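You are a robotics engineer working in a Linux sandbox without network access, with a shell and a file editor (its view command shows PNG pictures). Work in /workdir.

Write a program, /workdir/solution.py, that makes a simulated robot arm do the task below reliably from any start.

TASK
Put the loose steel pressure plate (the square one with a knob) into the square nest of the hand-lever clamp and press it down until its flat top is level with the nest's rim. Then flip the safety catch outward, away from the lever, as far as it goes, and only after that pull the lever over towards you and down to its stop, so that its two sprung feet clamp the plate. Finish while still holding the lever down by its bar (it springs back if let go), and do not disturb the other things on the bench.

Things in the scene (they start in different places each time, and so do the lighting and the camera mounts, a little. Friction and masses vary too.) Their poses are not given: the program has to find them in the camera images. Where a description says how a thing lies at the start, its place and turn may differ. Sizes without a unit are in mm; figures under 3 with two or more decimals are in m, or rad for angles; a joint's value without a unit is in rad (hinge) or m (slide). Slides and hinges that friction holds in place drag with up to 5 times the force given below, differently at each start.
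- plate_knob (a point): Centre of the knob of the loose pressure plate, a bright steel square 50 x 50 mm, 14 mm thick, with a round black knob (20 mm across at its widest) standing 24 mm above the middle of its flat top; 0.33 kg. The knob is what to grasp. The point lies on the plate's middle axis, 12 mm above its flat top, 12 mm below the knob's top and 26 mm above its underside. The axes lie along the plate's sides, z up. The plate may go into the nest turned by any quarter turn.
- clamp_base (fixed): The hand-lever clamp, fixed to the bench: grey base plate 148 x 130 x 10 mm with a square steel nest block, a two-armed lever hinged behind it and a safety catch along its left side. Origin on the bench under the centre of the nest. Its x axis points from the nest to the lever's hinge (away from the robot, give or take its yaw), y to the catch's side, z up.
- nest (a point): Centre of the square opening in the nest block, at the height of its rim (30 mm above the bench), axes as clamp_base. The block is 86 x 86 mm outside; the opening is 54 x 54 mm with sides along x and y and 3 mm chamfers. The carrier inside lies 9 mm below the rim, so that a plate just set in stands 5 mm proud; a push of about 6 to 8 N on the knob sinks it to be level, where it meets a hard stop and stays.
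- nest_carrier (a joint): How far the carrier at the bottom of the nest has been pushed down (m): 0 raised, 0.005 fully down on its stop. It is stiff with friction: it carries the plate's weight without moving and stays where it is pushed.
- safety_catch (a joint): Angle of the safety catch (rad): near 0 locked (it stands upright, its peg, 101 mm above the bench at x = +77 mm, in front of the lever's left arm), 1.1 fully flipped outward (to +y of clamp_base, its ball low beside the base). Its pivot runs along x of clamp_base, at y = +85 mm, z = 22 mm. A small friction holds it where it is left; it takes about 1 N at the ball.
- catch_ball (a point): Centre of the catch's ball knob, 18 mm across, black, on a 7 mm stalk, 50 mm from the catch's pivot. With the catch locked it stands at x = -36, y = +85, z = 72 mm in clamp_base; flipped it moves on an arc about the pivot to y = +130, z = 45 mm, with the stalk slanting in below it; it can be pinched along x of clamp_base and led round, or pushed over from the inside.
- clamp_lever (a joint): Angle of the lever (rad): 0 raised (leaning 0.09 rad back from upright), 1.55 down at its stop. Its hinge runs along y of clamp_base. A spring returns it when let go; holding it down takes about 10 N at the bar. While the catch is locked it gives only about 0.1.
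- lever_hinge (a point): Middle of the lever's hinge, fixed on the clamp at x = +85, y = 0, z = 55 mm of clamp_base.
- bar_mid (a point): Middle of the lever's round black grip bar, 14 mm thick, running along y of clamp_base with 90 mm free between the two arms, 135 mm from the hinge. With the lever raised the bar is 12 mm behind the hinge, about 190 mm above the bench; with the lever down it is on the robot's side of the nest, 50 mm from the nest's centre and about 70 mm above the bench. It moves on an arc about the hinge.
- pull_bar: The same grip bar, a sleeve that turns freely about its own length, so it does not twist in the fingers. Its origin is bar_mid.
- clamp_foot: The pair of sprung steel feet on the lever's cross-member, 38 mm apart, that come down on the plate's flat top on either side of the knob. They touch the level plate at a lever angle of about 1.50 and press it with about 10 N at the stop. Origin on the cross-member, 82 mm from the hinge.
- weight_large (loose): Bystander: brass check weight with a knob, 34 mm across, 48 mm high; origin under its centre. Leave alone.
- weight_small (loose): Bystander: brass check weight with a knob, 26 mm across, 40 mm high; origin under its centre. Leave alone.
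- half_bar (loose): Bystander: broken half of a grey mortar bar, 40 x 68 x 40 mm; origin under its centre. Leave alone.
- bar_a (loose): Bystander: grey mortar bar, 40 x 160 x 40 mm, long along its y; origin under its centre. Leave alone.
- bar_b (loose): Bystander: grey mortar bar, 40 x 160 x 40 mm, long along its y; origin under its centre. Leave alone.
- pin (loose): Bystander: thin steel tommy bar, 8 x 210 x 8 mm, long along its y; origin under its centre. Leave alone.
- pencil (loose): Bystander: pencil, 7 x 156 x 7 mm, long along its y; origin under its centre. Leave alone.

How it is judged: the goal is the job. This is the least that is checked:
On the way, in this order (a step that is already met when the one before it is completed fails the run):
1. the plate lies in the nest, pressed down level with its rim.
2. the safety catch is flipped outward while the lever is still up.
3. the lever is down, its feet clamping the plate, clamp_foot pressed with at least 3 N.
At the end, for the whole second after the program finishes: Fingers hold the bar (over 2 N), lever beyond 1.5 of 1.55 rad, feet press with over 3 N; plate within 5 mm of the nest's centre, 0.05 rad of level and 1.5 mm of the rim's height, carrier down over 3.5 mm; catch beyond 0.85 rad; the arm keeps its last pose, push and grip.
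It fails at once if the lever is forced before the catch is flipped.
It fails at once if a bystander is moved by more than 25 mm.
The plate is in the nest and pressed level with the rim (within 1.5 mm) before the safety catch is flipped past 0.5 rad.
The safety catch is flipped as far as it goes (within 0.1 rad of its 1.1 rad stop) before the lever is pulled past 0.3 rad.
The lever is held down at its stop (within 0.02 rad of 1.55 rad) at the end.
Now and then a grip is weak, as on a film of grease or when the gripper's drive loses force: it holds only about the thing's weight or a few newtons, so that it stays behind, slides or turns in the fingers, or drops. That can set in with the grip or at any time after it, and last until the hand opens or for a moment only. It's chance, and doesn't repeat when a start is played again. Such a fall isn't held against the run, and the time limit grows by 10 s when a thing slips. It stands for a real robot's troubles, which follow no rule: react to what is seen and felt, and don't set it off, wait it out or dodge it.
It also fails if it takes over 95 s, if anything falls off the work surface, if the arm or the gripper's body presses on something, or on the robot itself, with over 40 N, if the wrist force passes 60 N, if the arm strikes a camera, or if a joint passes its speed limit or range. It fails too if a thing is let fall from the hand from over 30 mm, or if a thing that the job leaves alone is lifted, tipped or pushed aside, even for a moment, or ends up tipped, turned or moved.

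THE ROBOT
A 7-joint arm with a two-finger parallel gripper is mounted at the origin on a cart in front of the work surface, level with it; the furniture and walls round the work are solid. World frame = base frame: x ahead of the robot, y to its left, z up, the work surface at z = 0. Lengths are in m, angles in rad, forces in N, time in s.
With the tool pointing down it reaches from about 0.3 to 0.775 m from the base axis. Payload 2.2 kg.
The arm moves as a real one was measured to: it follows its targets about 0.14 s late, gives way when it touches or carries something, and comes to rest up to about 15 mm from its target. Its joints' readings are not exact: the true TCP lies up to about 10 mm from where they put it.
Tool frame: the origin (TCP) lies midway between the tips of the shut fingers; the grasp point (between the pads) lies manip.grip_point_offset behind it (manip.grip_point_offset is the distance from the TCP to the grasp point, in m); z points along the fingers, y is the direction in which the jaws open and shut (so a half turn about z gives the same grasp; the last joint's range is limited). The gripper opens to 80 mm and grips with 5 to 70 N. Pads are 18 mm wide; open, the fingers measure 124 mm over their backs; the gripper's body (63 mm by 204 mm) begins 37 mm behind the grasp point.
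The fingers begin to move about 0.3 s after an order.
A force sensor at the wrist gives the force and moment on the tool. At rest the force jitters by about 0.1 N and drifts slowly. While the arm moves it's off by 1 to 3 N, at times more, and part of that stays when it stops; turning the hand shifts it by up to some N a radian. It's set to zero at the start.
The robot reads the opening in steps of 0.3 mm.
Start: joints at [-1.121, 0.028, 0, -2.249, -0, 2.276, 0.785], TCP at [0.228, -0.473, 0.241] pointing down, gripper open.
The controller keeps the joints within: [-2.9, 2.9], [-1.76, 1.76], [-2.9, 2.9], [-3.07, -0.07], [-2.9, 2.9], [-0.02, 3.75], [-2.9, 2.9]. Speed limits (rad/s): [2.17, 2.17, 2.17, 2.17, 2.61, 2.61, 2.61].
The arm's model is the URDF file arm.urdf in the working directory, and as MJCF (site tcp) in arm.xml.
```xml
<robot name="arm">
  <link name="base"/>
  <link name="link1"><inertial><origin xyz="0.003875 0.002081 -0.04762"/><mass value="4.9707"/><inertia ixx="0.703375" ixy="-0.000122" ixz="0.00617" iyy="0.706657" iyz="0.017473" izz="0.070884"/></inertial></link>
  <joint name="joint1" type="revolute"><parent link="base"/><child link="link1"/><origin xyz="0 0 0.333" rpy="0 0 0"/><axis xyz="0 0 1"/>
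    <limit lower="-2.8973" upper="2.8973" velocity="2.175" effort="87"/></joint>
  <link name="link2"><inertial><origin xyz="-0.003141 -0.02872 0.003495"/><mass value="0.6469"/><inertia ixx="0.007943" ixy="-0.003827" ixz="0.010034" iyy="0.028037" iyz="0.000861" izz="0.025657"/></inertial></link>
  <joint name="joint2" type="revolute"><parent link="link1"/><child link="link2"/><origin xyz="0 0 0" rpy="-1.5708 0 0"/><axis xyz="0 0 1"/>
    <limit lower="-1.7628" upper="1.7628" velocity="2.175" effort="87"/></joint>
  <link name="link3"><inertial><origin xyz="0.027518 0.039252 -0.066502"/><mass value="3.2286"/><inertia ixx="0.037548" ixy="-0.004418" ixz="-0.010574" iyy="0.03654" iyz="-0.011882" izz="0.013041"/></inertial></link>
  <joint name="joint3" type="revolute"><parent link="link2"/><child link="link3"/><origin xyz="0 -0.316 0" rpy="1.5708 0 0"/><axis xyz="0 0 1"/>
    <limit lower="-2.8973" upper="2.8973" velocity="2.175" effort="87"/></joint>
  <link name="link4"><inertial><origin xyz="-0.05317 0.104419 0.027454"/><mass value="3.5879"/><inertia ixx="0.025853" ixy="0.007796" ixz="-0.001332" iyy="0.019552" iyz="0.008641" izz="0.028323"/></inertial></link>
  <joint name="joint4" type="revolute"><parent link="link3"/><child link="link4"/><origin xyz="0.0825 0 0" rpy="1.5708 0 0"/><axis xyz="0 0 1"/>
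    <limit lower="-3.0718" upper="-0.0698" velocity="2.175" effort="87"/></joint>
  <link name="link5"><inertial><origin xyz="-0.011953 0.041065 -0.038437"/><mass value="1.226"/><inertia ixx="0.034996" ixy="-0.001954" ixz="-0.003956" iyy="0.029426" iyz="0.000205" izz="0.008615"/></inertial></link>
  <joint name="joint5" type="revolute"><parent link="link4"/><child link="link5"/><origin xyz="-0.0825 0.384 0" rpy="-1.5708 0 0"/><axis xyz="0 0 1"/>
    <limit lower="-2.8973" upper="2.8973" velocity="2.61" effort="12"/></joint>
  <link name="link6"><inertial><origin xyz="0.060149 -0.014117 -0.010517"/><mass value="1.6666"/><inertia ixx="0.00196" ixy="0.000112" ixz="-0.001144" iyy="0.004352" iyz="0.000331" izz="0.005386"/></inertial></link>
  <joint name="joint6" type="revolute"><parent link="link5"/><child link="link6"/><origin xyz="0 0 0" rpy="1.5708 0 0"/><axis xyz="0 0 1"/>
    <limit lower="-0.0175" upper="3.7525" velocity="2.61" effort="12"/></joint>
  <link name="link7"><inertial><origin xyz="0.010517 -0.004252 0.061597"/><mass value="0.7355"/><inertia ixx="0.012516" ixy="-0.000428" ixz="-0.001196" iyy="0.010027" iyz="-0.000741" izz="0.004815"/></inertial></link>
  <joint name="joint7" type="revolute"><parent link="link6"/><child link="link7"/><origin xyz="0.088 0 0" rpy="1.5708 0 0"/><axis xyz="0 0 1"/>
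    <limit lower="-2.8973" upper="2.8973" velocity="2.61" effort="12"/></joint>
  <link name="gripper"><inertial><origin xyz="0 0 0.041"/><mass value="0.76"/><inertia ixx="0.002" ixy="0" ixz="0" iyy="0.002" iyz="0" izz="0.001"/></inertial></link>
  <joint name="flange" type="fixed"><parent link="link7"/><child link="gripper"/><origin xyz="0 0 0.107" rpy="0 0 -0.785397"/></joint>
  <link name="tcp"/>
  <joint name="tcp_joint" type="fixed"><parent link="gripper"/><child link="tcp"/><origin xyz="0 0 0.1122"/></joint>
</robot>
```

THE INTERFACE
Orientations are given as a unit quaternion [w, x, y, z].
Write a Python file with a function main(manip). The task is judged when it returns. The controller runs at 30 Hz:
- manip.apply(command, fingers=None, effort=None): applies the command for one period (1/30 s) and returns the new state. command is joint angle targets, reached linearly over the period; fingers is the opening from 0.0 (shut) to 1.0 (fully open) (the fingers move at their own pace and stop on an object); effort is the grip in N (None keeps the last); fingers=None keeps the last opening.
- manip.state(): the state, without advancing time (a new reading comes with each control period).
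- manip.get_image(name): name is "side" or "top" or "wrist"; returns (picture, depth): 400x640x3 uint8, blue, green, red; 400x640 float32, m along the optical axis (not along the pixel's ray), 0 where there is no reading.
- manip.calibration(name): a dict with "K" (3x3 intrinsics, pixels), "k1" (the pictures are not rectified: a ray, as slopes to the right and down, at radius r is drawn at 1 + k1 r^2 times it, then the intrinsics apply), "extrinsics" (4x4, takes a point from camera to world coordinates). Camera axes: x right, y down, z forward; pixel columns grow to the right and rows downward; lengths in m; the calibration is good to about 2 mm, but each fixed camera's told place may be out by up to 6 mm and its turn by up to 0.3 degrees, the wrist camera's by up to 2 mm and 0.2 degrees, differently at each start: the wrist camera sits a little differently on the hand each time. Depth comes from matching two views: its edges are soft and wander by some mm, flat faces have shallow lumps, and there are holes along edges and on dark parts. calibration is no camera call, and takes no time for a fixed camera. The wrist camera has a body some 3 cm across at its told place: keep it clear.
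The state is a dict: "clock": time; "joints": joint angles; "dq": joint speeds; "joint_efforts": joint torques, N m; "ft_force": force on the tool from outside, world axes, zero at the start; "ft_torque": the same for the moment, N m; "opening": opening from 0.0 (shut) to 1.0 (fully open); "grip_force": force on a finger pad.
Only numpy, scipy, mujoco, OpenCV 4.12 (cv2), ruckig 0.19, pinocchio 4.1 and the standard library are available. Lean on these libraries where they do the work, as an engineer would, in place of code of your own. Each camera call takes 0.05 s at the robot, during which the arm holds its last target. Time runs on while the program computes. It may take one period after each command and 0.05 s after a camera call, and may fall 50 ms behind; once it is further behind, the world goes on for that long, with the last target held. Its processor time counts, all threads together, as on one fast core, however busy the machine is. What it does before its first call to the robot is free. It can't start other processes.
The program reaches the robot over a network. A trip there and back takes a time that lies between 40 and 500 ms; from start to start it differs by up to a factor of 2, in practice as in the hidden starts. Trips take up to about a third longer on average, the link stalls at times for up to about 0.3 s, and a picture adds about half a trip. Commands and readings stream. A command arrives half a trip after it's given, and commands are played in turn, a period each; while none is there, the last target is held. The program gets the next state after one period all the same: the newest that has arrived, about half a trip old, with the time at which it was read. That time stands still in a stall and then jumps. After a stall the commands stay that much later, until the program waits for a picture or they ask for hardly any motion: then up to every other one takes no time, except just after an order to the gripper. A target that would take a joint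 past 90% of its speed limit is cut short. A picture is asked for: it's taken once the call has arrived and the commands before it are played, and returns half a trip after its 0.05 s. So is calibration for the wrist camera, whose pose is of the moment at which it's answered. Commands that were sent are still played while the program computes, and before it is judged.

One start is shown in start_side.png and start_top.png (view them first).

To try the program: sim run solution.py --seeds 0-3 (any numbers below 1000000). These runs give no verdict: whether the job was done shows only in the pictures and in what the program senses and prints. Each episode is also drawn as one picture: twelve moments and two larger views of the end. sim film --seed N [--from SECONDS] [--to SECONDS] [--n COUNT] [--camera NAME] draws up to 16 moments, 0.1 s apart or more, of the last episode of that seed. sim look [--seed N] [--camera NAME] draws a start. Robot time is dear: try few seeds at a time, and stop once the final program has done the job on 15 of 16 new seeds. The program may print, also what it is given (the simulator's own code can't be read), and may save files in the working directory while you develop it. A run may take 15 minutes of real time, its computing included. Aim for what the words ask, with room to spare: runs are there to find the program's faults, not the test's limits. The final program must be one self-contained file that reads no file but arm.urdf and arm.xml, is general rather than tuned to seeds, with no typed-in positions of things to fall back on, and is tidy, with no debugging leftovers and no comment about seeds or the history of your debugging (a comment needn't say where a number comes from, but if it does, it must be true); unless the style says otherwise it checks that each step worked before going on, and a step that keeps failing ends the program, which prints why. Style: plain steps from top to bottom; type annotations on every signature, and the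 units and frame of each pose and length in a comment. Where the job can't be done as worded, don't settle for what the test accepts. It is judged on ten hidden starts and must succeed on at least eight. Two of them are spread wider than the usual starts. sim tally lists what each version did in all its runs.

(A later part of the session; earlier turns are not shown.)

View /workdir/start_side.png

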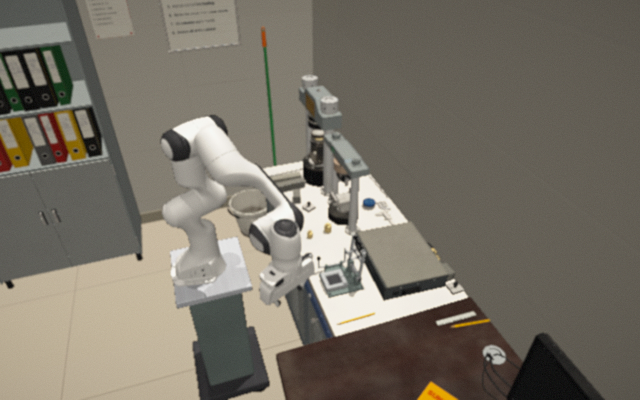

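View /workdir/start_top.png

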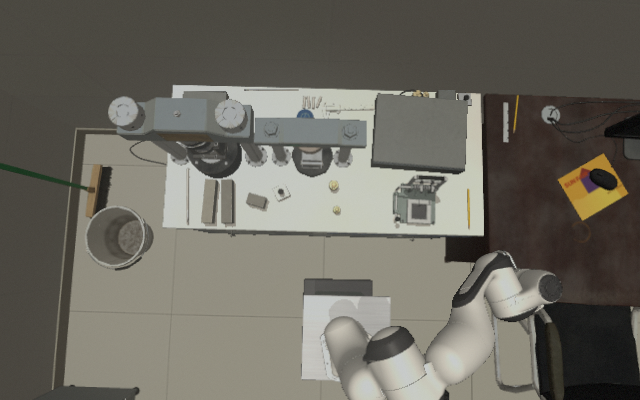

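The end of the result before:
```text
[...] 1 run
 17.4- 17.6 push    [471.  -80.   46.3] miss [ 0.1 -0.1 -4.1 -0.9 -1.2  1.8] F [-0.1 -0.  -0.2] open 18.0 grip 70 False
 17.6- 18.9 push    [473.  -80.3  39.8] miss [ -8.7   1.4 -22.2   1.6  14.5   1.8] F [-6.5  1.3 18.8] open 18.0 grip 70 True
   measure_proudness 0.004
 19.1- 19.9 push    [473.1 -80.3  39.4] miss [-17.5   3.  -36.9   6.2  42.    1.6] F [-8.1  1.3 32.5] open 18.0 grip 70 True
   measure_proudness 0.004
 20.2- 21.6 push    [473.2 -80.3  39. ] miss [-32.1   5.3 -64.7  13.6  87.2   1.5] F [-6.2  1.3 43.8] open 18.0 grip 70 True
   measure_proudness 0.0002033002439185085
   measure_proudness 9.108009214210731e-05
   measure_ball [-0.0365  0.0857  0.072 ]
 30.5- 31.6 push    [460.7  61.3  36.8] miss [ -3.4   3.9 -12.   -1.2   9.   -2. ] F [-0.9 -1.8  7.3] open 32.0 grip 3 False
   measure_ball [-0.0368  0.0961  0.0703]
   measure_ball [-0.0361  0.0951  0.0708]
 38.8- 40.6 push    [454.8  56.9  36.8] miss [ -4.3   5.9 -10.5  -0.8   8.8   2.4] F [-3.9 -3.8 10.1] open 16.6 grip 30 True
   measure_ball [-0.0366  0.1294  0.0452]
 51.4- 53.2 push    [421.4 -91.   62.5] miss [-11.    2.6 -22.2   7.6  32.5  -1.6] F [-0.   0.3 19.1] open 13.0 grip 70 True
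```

```bash
cd /workdir; sim run solution.py --seeds 100-107 | sed 's/(forces.*limit)//'
```

```text
seed 100: ran (45.95 s, 0.06 s of it while the program computed)
  peaks : {'wrist_N': 22.61, 'joint_speed': 0.56}
  printed:
     24.4 s: the plate is level with the rim to 0.1 mm
     34.1 s: the catch is at 1.09 rad
     44.6 s: the lever is at 1.56 rad, held down with 22 N
seed 101: ran (47.78 s, 0.06 s of it while the program computed)
  peaks : {'wrist_N': 20.2, 'joint_speed': 0.56}
  printed:
     24.7 s: the plate is level with the rim to 0.0 mm
     35.9 s: the catch is at 1.10 rad
     46.4 s: the lever is at 1.57 rad, held down with 20 N
seed 102: ran (43.67 s, 0.07 s of it while the program computed)
  peaks : {'wrist_N': 21.48, 'joint_speed': 0.56}
  printed:
     23.1 s: the plate is level with the rim to 0.1 mm
     32.1 s: the catch is at 1.10 rad
     42.3 s: the lever is at 1.57 rad, held down with 21 N
seed 103: ran (42.82 s, 0.05 s of it while the program computed)
  peaks : {'wrist_N': 21.4, 'joint_speed': 0.56}
  printed:
     22.8 s: the plate is level with the rim to 0.1 mm
     31.5 s: the catch is at 1.11 rad
     41.5 s: the lever is at 1.58 rad, held down with 21 N
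seed 104: ran (45.69 s, 0.05 s of it while the program computed)
  peaks : {'wrist_N': 18.72, 'joint_speed': 0.57}
  printed:
     23.0 s: the plate is level with the rim to 0.3 mm
     32.4 s: the catch is at 1.11 rad
     44.3 s: the lever is at 1.57 rad, held down with 19 N
seed 105: ran (46.5 s, 0.05 s of it while the program computed)
  peaks : {'wrist_N': 21.37, 'joint_speed': 0.56}
  printed:
     24.4 s: the plate is level with the rim to 0.1 mm
     35.1 s: the catch is at 1.10 rad
     45.1 s: the lever is at 1.58 rad, held down with 22 N
seed 106: ran (49.11 s, 0.07 s of it while the program computed)
  peaks : {'wrist_N': 20.32, 'joint_speed': 0.56}
  printed:
     25.4 s: the plate is level with the rim to 0.2 mm
     37.7 s: the catch is at 1.10 rad
     47.7 s: the lever is at 1.58 rad, held down with 20 N
seed 107: ran (46.95 s, 0.05 s of it while the program computed)
  peaks : {'wrist_N': 21.11, 'joint_speed': 0.56}
  printed:
     24.2 s: the plate is level with the rim to 0.0 mm
     35.4 s: the catch is at 1.11 rad
     45.6 s: the lever is at 1.58 rad, held down with 21 N
seed 100 drawn, picture: /workdir/pics/film_28_100.png
seed 101 drawn, picture: /workdir/pics/film_28_101.png
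seed 102 drawn, picture: /workdir/pics/film_28_102.png
seed 103 drawn, picture: /workdir/pics/film_28_103.png
seed 104 drawn, picture: /workdir/pics/film_28_104.png
seed 105 drawn, picture: /workdir/pics/film_28_105.png
seed 106 drawn, picture: /workdir/pics/film_28_106.png
seed 107 drawn, picture: /workdir/pics/film_28_107.png
8 run
```

```bash
cd /workdir; sim run solution.py --seeds 108-115 | sed 's/(forces.*limit)//'
for s in $(seq 100 115); do sim look --seed $s --camera top | awk '{print $2}' | xargs -I{} cp {} d/start_$s.png; done
python - <<'E'
import cv2,glob,numpy as np
T=[]
for s in range(100,116):
    f=cv2.imread(glob.glob(f'pics/film_*_{s}.png')[0]);w=f[675:,:600];e=cv2.resize(f[675:,600:],(533,400));a=cv2.imread(f'd/start_{s}.png')[:,53:586]
    c=lambda x:cv2.resize(x[140:260,100:450],None,fx=2,fy=2,interpolation=cv2.INTER_CUBIC)
    T.append(np.hstack([c(a),c(e),cv2.resize(w,(320,240))]))
cv2.imwrite('a.png',np.vstack(T[:8]));cv2.imwrite('b.png',np.vstack(T[8:]))
E
```

View /workdir/a.png

View /workdir/b.png

```text
seed 108: ran (45.37 s, 0.05 s of it while the program computed)
  peaks : {'wrist_N': 20.22, 'joint_speed': 0.9}
  printed:
     24.6 s: the plate is level with the rim to 0.1 mm
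     33.8 s: the catch is at 1.10 rad
     44.0 s: the lever is at 1.57 rad, held down with 20 N
seed 109: ran (53.7 s, 0.05 s of it while the program computed)
  peaks : {'wrist_N': 20.46, 'joint_speed': 0.56}
  printed:
     15.0 s: seat plate: the grip has gone weak
     31.7 s: the plate is level with the rim to 0.1 mm
     41.9 s: the catch is at 1.11 rad
     52.4 s: the lever is at 1.58 rad, held down with 20 N
seed 110: ran (46.37 s, 0.05 s of it while the program computed)
  peaks : {'wrist_N': 21.1, 'joint_speed': 0.56}
  printed:
     24.5 s: the plate is level with the rim to 0.2 mm
     34.6 s: the catch is at 1.09 rad
     45.0 s: the lever is at 1.57 rad, held down with 21 N
seed 111: ran (46.8 s, 0.06 s of it while the program computed)
  peaks : {'wrist_N': 20.44, 'joint_speed': 0.58}
  printed:
     23.8 s: the plate is level with the rim to 0.0 mm
     35.3 s: the catch is at 1.10 rad
     45.4 s: the lever is at 1.58 rad, held down with 20 N
seed 112: ran (48.16 s, 0.05 s of it while the program computed)
  peaks : {'wrist_N': 21.51, 'joint_speed': 0.58}
  printed:
     25.1 s: the plate is level with the rim to 0.0 mm
     35.2 s: the catch is at 1.10 rad
     46.8 s: the lever is at 1.58 rad, held down with 20 N
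seed 113: ran (45.49 s, 0.06 s of it while the program computed)
  peaks : {'wrist_N': 20.5, 'joint_speed': 0.56}
  printed:
     25.1 s: the plate is level with the rim to 0.1 mm
     34.1 s: the catch is at 1.12 rad
     44.1 s: the lever is at 1.58 rad, held down with 21 N
seed 114: ran (46.92 s, 0.06 s of it while the program computed)
  peaks : {'wrist_N': 20.81, 'joint_speed': 0.56}
  printed:
     25.0 s: the plate is level with the rim to 0.2 mm
     35.8 s: the catch is at 1.10 rad
     45.6 s: the lever is at 1.58 rad, held down with 19 N
seed 115: ran (47.43 s, 0.06 s of it while the program computed)
  peaks : {'wrist_N': 23.04, 'joint_speed': 0.56}
  printed:
     25.2 s: the plate is level with the rim to 0.0 mm
     35.8 s: the catch is at 1.11 rad
     46.1 s: the lever is at 1.57 rad, held down with 22 N
seed 108 drawn, picture: /workdir/pics/film_36_108.png
seed 109 drawn, picture: /workdir/pics/film_36_109.png
seed 110 drawn, picture: /workdir/pics/film_36_110.png
seed 111 drawn, picture: /workdir/pics/film_36_111.png
seed 112 drawn, picture: /workdir/pics/film_36_112.png
seed 113 drawn, picture: /workdir/pics/film_36_113.png
seed 114 drawn, picture: /workdir/pics/film_36_114.png
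seed 115 drawn, picture: /workdir/pics/film_36_115.png
8 run
```

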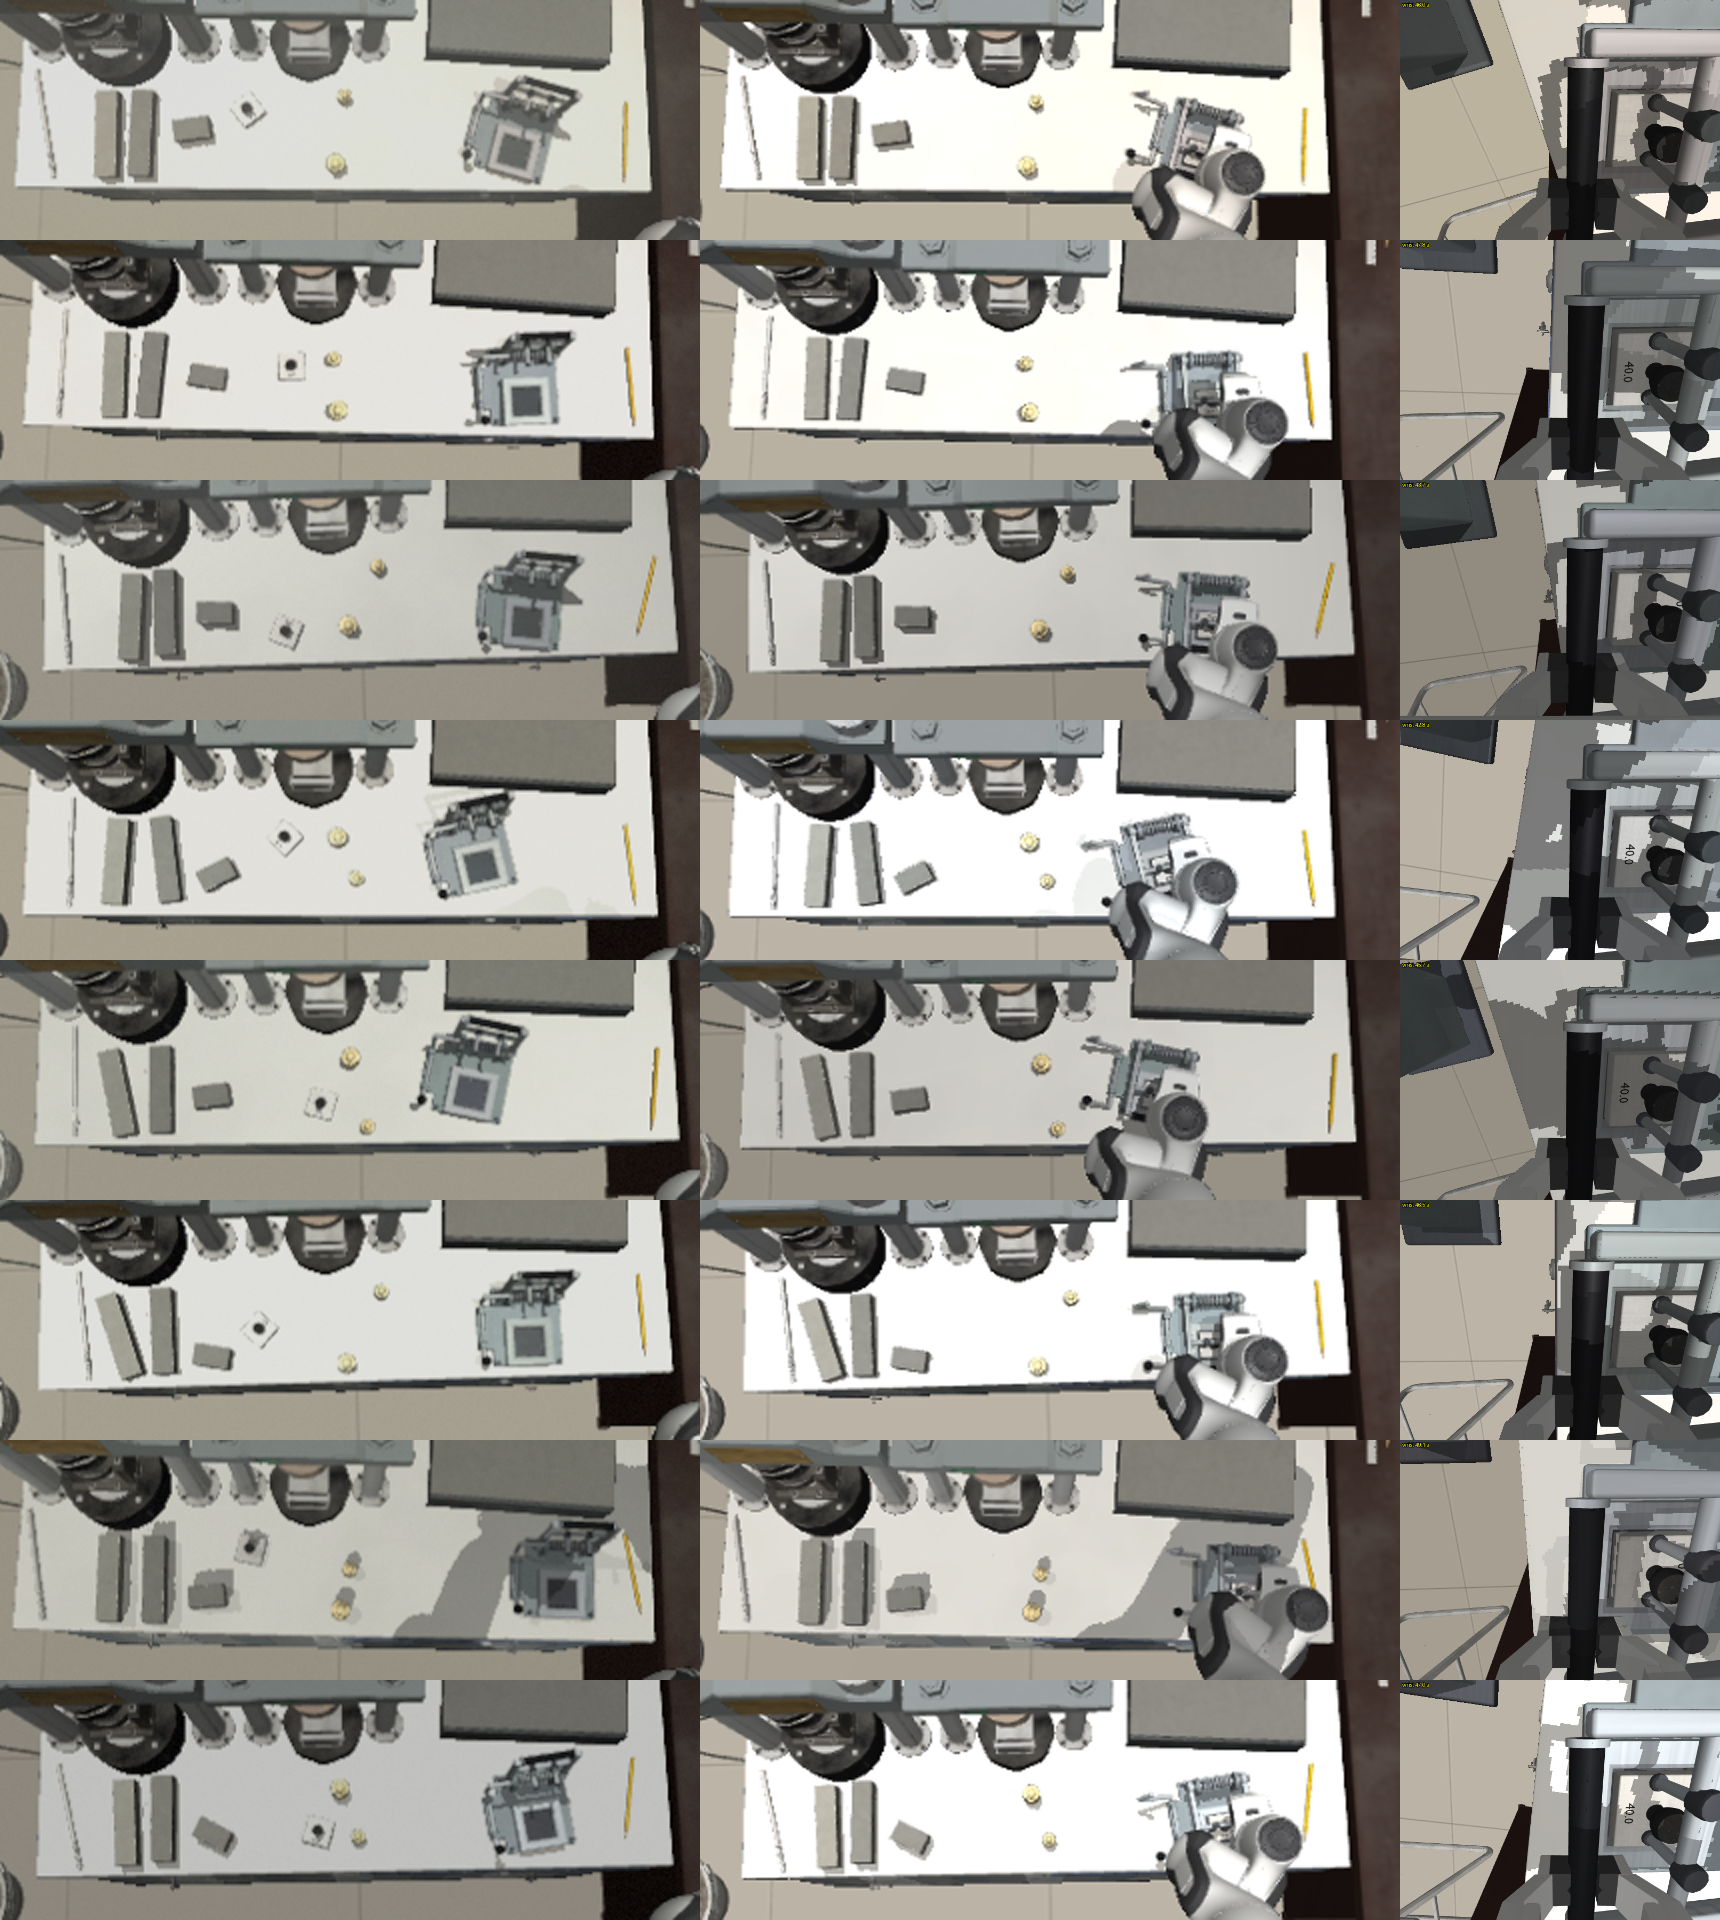

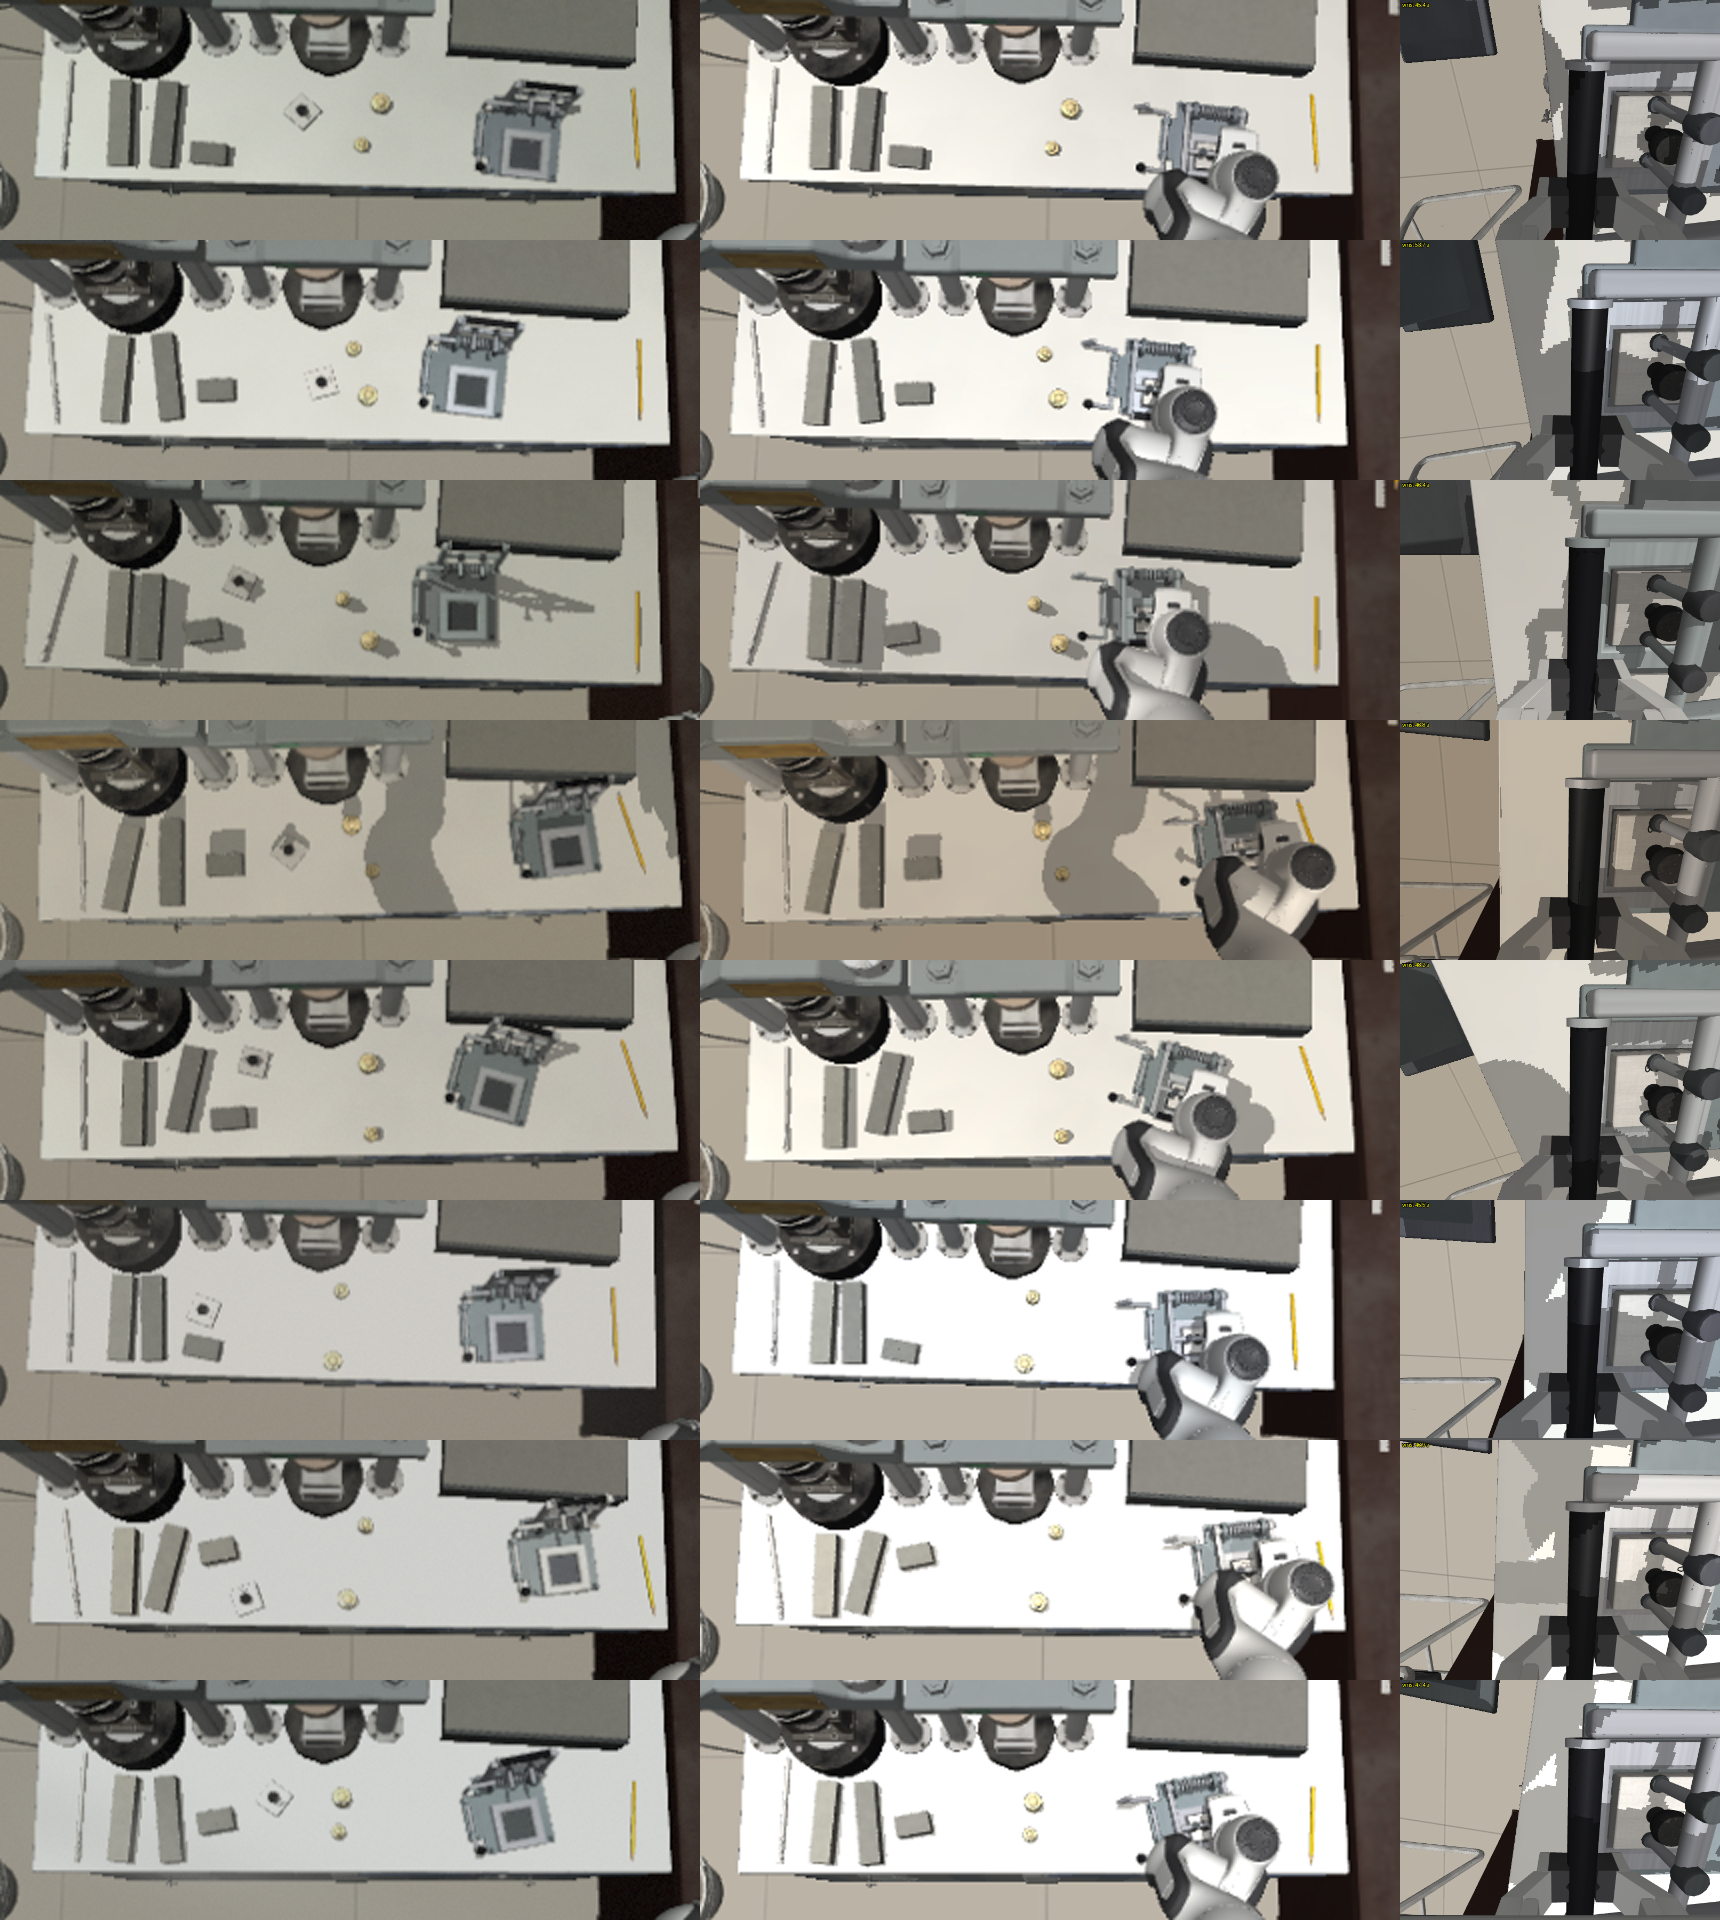

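```bash
cd /workdir; sim film --seed 108 --from 6.5 --to 17 --n 16 --camera side; cp $(ls -t pics/part* | head -1) b.png
cat > kin2.py <<'E'
exec(open('kin.py').read().split('for x in')[0])
for p in([.53,.18],[.45,.15],[.55,.3]):
  for turn in(.6,.7,.8,.89):
    m=Mn();m.q=np.array([-.418,.136,0,-2.424,0,2.56,-2.55]);a=m.a=Arm(m);C=pose([.46,-.27,0],-.1);v=[];Q=[]
    def f():v.append(m.v);m.v=0;Q.append(a.wanted[2])
    for z in(.18,.075,.02,.12):a.move(hand_pose([*p,z],np.pi+turn*(z<.18)),speed=.06 if z==.02 else .2);f()
    a.move(beside_clamp(C,[*p,0],.12),C@pose([0,0,.1])@KNOB_GRASP);f();print(p,turn,np.round(v,2),np.round(Q,2))
E
python kin2.py
```

View /workdir/b.png

```text
picture: /workdir/pics/part_2_108.png
[0.53, 0.18] 0.6 [0.54 1.08 0.17 0.47 0.56] [-0. -0. -0. -0. -0.]
[0.53, 0.18] 0.7 [0.54 1.14 0.17 0.47 0.56] [-0.    0.04 -0.   -0.   -0.  ]
[0.53, 0.18] 0.8 [0.54 1.17 0.17 0.47 0.56] [-0.    0.09  0.06  0.13 -0.  ]
[0.53, 0.18] 0.89 [0.54 1.18 0.17 0.44 0.6 ] [-0.    0.24  0.16  0.35 -0.  ]
[0.45, 0.15] 0.6 [0.59 1.08 0.21 0.57 0.59] [ 0. -0. -0. -0. -0.]
[0.45, 0.15] 0.7 [0.59 1.14 0.21 0.57 0.59] [ 0. -0. -0. -0. -0.]
[0.45, 0.15] 0.8 [0.59 1.17 0.21 0.56 0.59] [ 0.    0.12  0.05  0.26 -0.  ]
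[0.45, 0.15] 0.89 [0.59 1.18 0.22 0.97 0.73] [ 0.    0.3   0.13  0.61 -0.  ]
[0.55, 0.3] 0.6 [0.54 1.08 0.15 0.42 0.55] [-0. -0. -0. -0. -0.]
[0.55, 0.3] 0.7 [0.54 1.14 0.15 0.42 0.55] [-0. -0. -0. -0. -0.]
[0.55, 0.3] 0.8 [0.54 1.18 0.15 0.42 0.55] [-0. -0. -0. -0. -0.]
[0.55, 0.3] 0.89 [0.54 1.2  0.16 0.42 0.55] [-0. -0. -0. -0. -0.]
```

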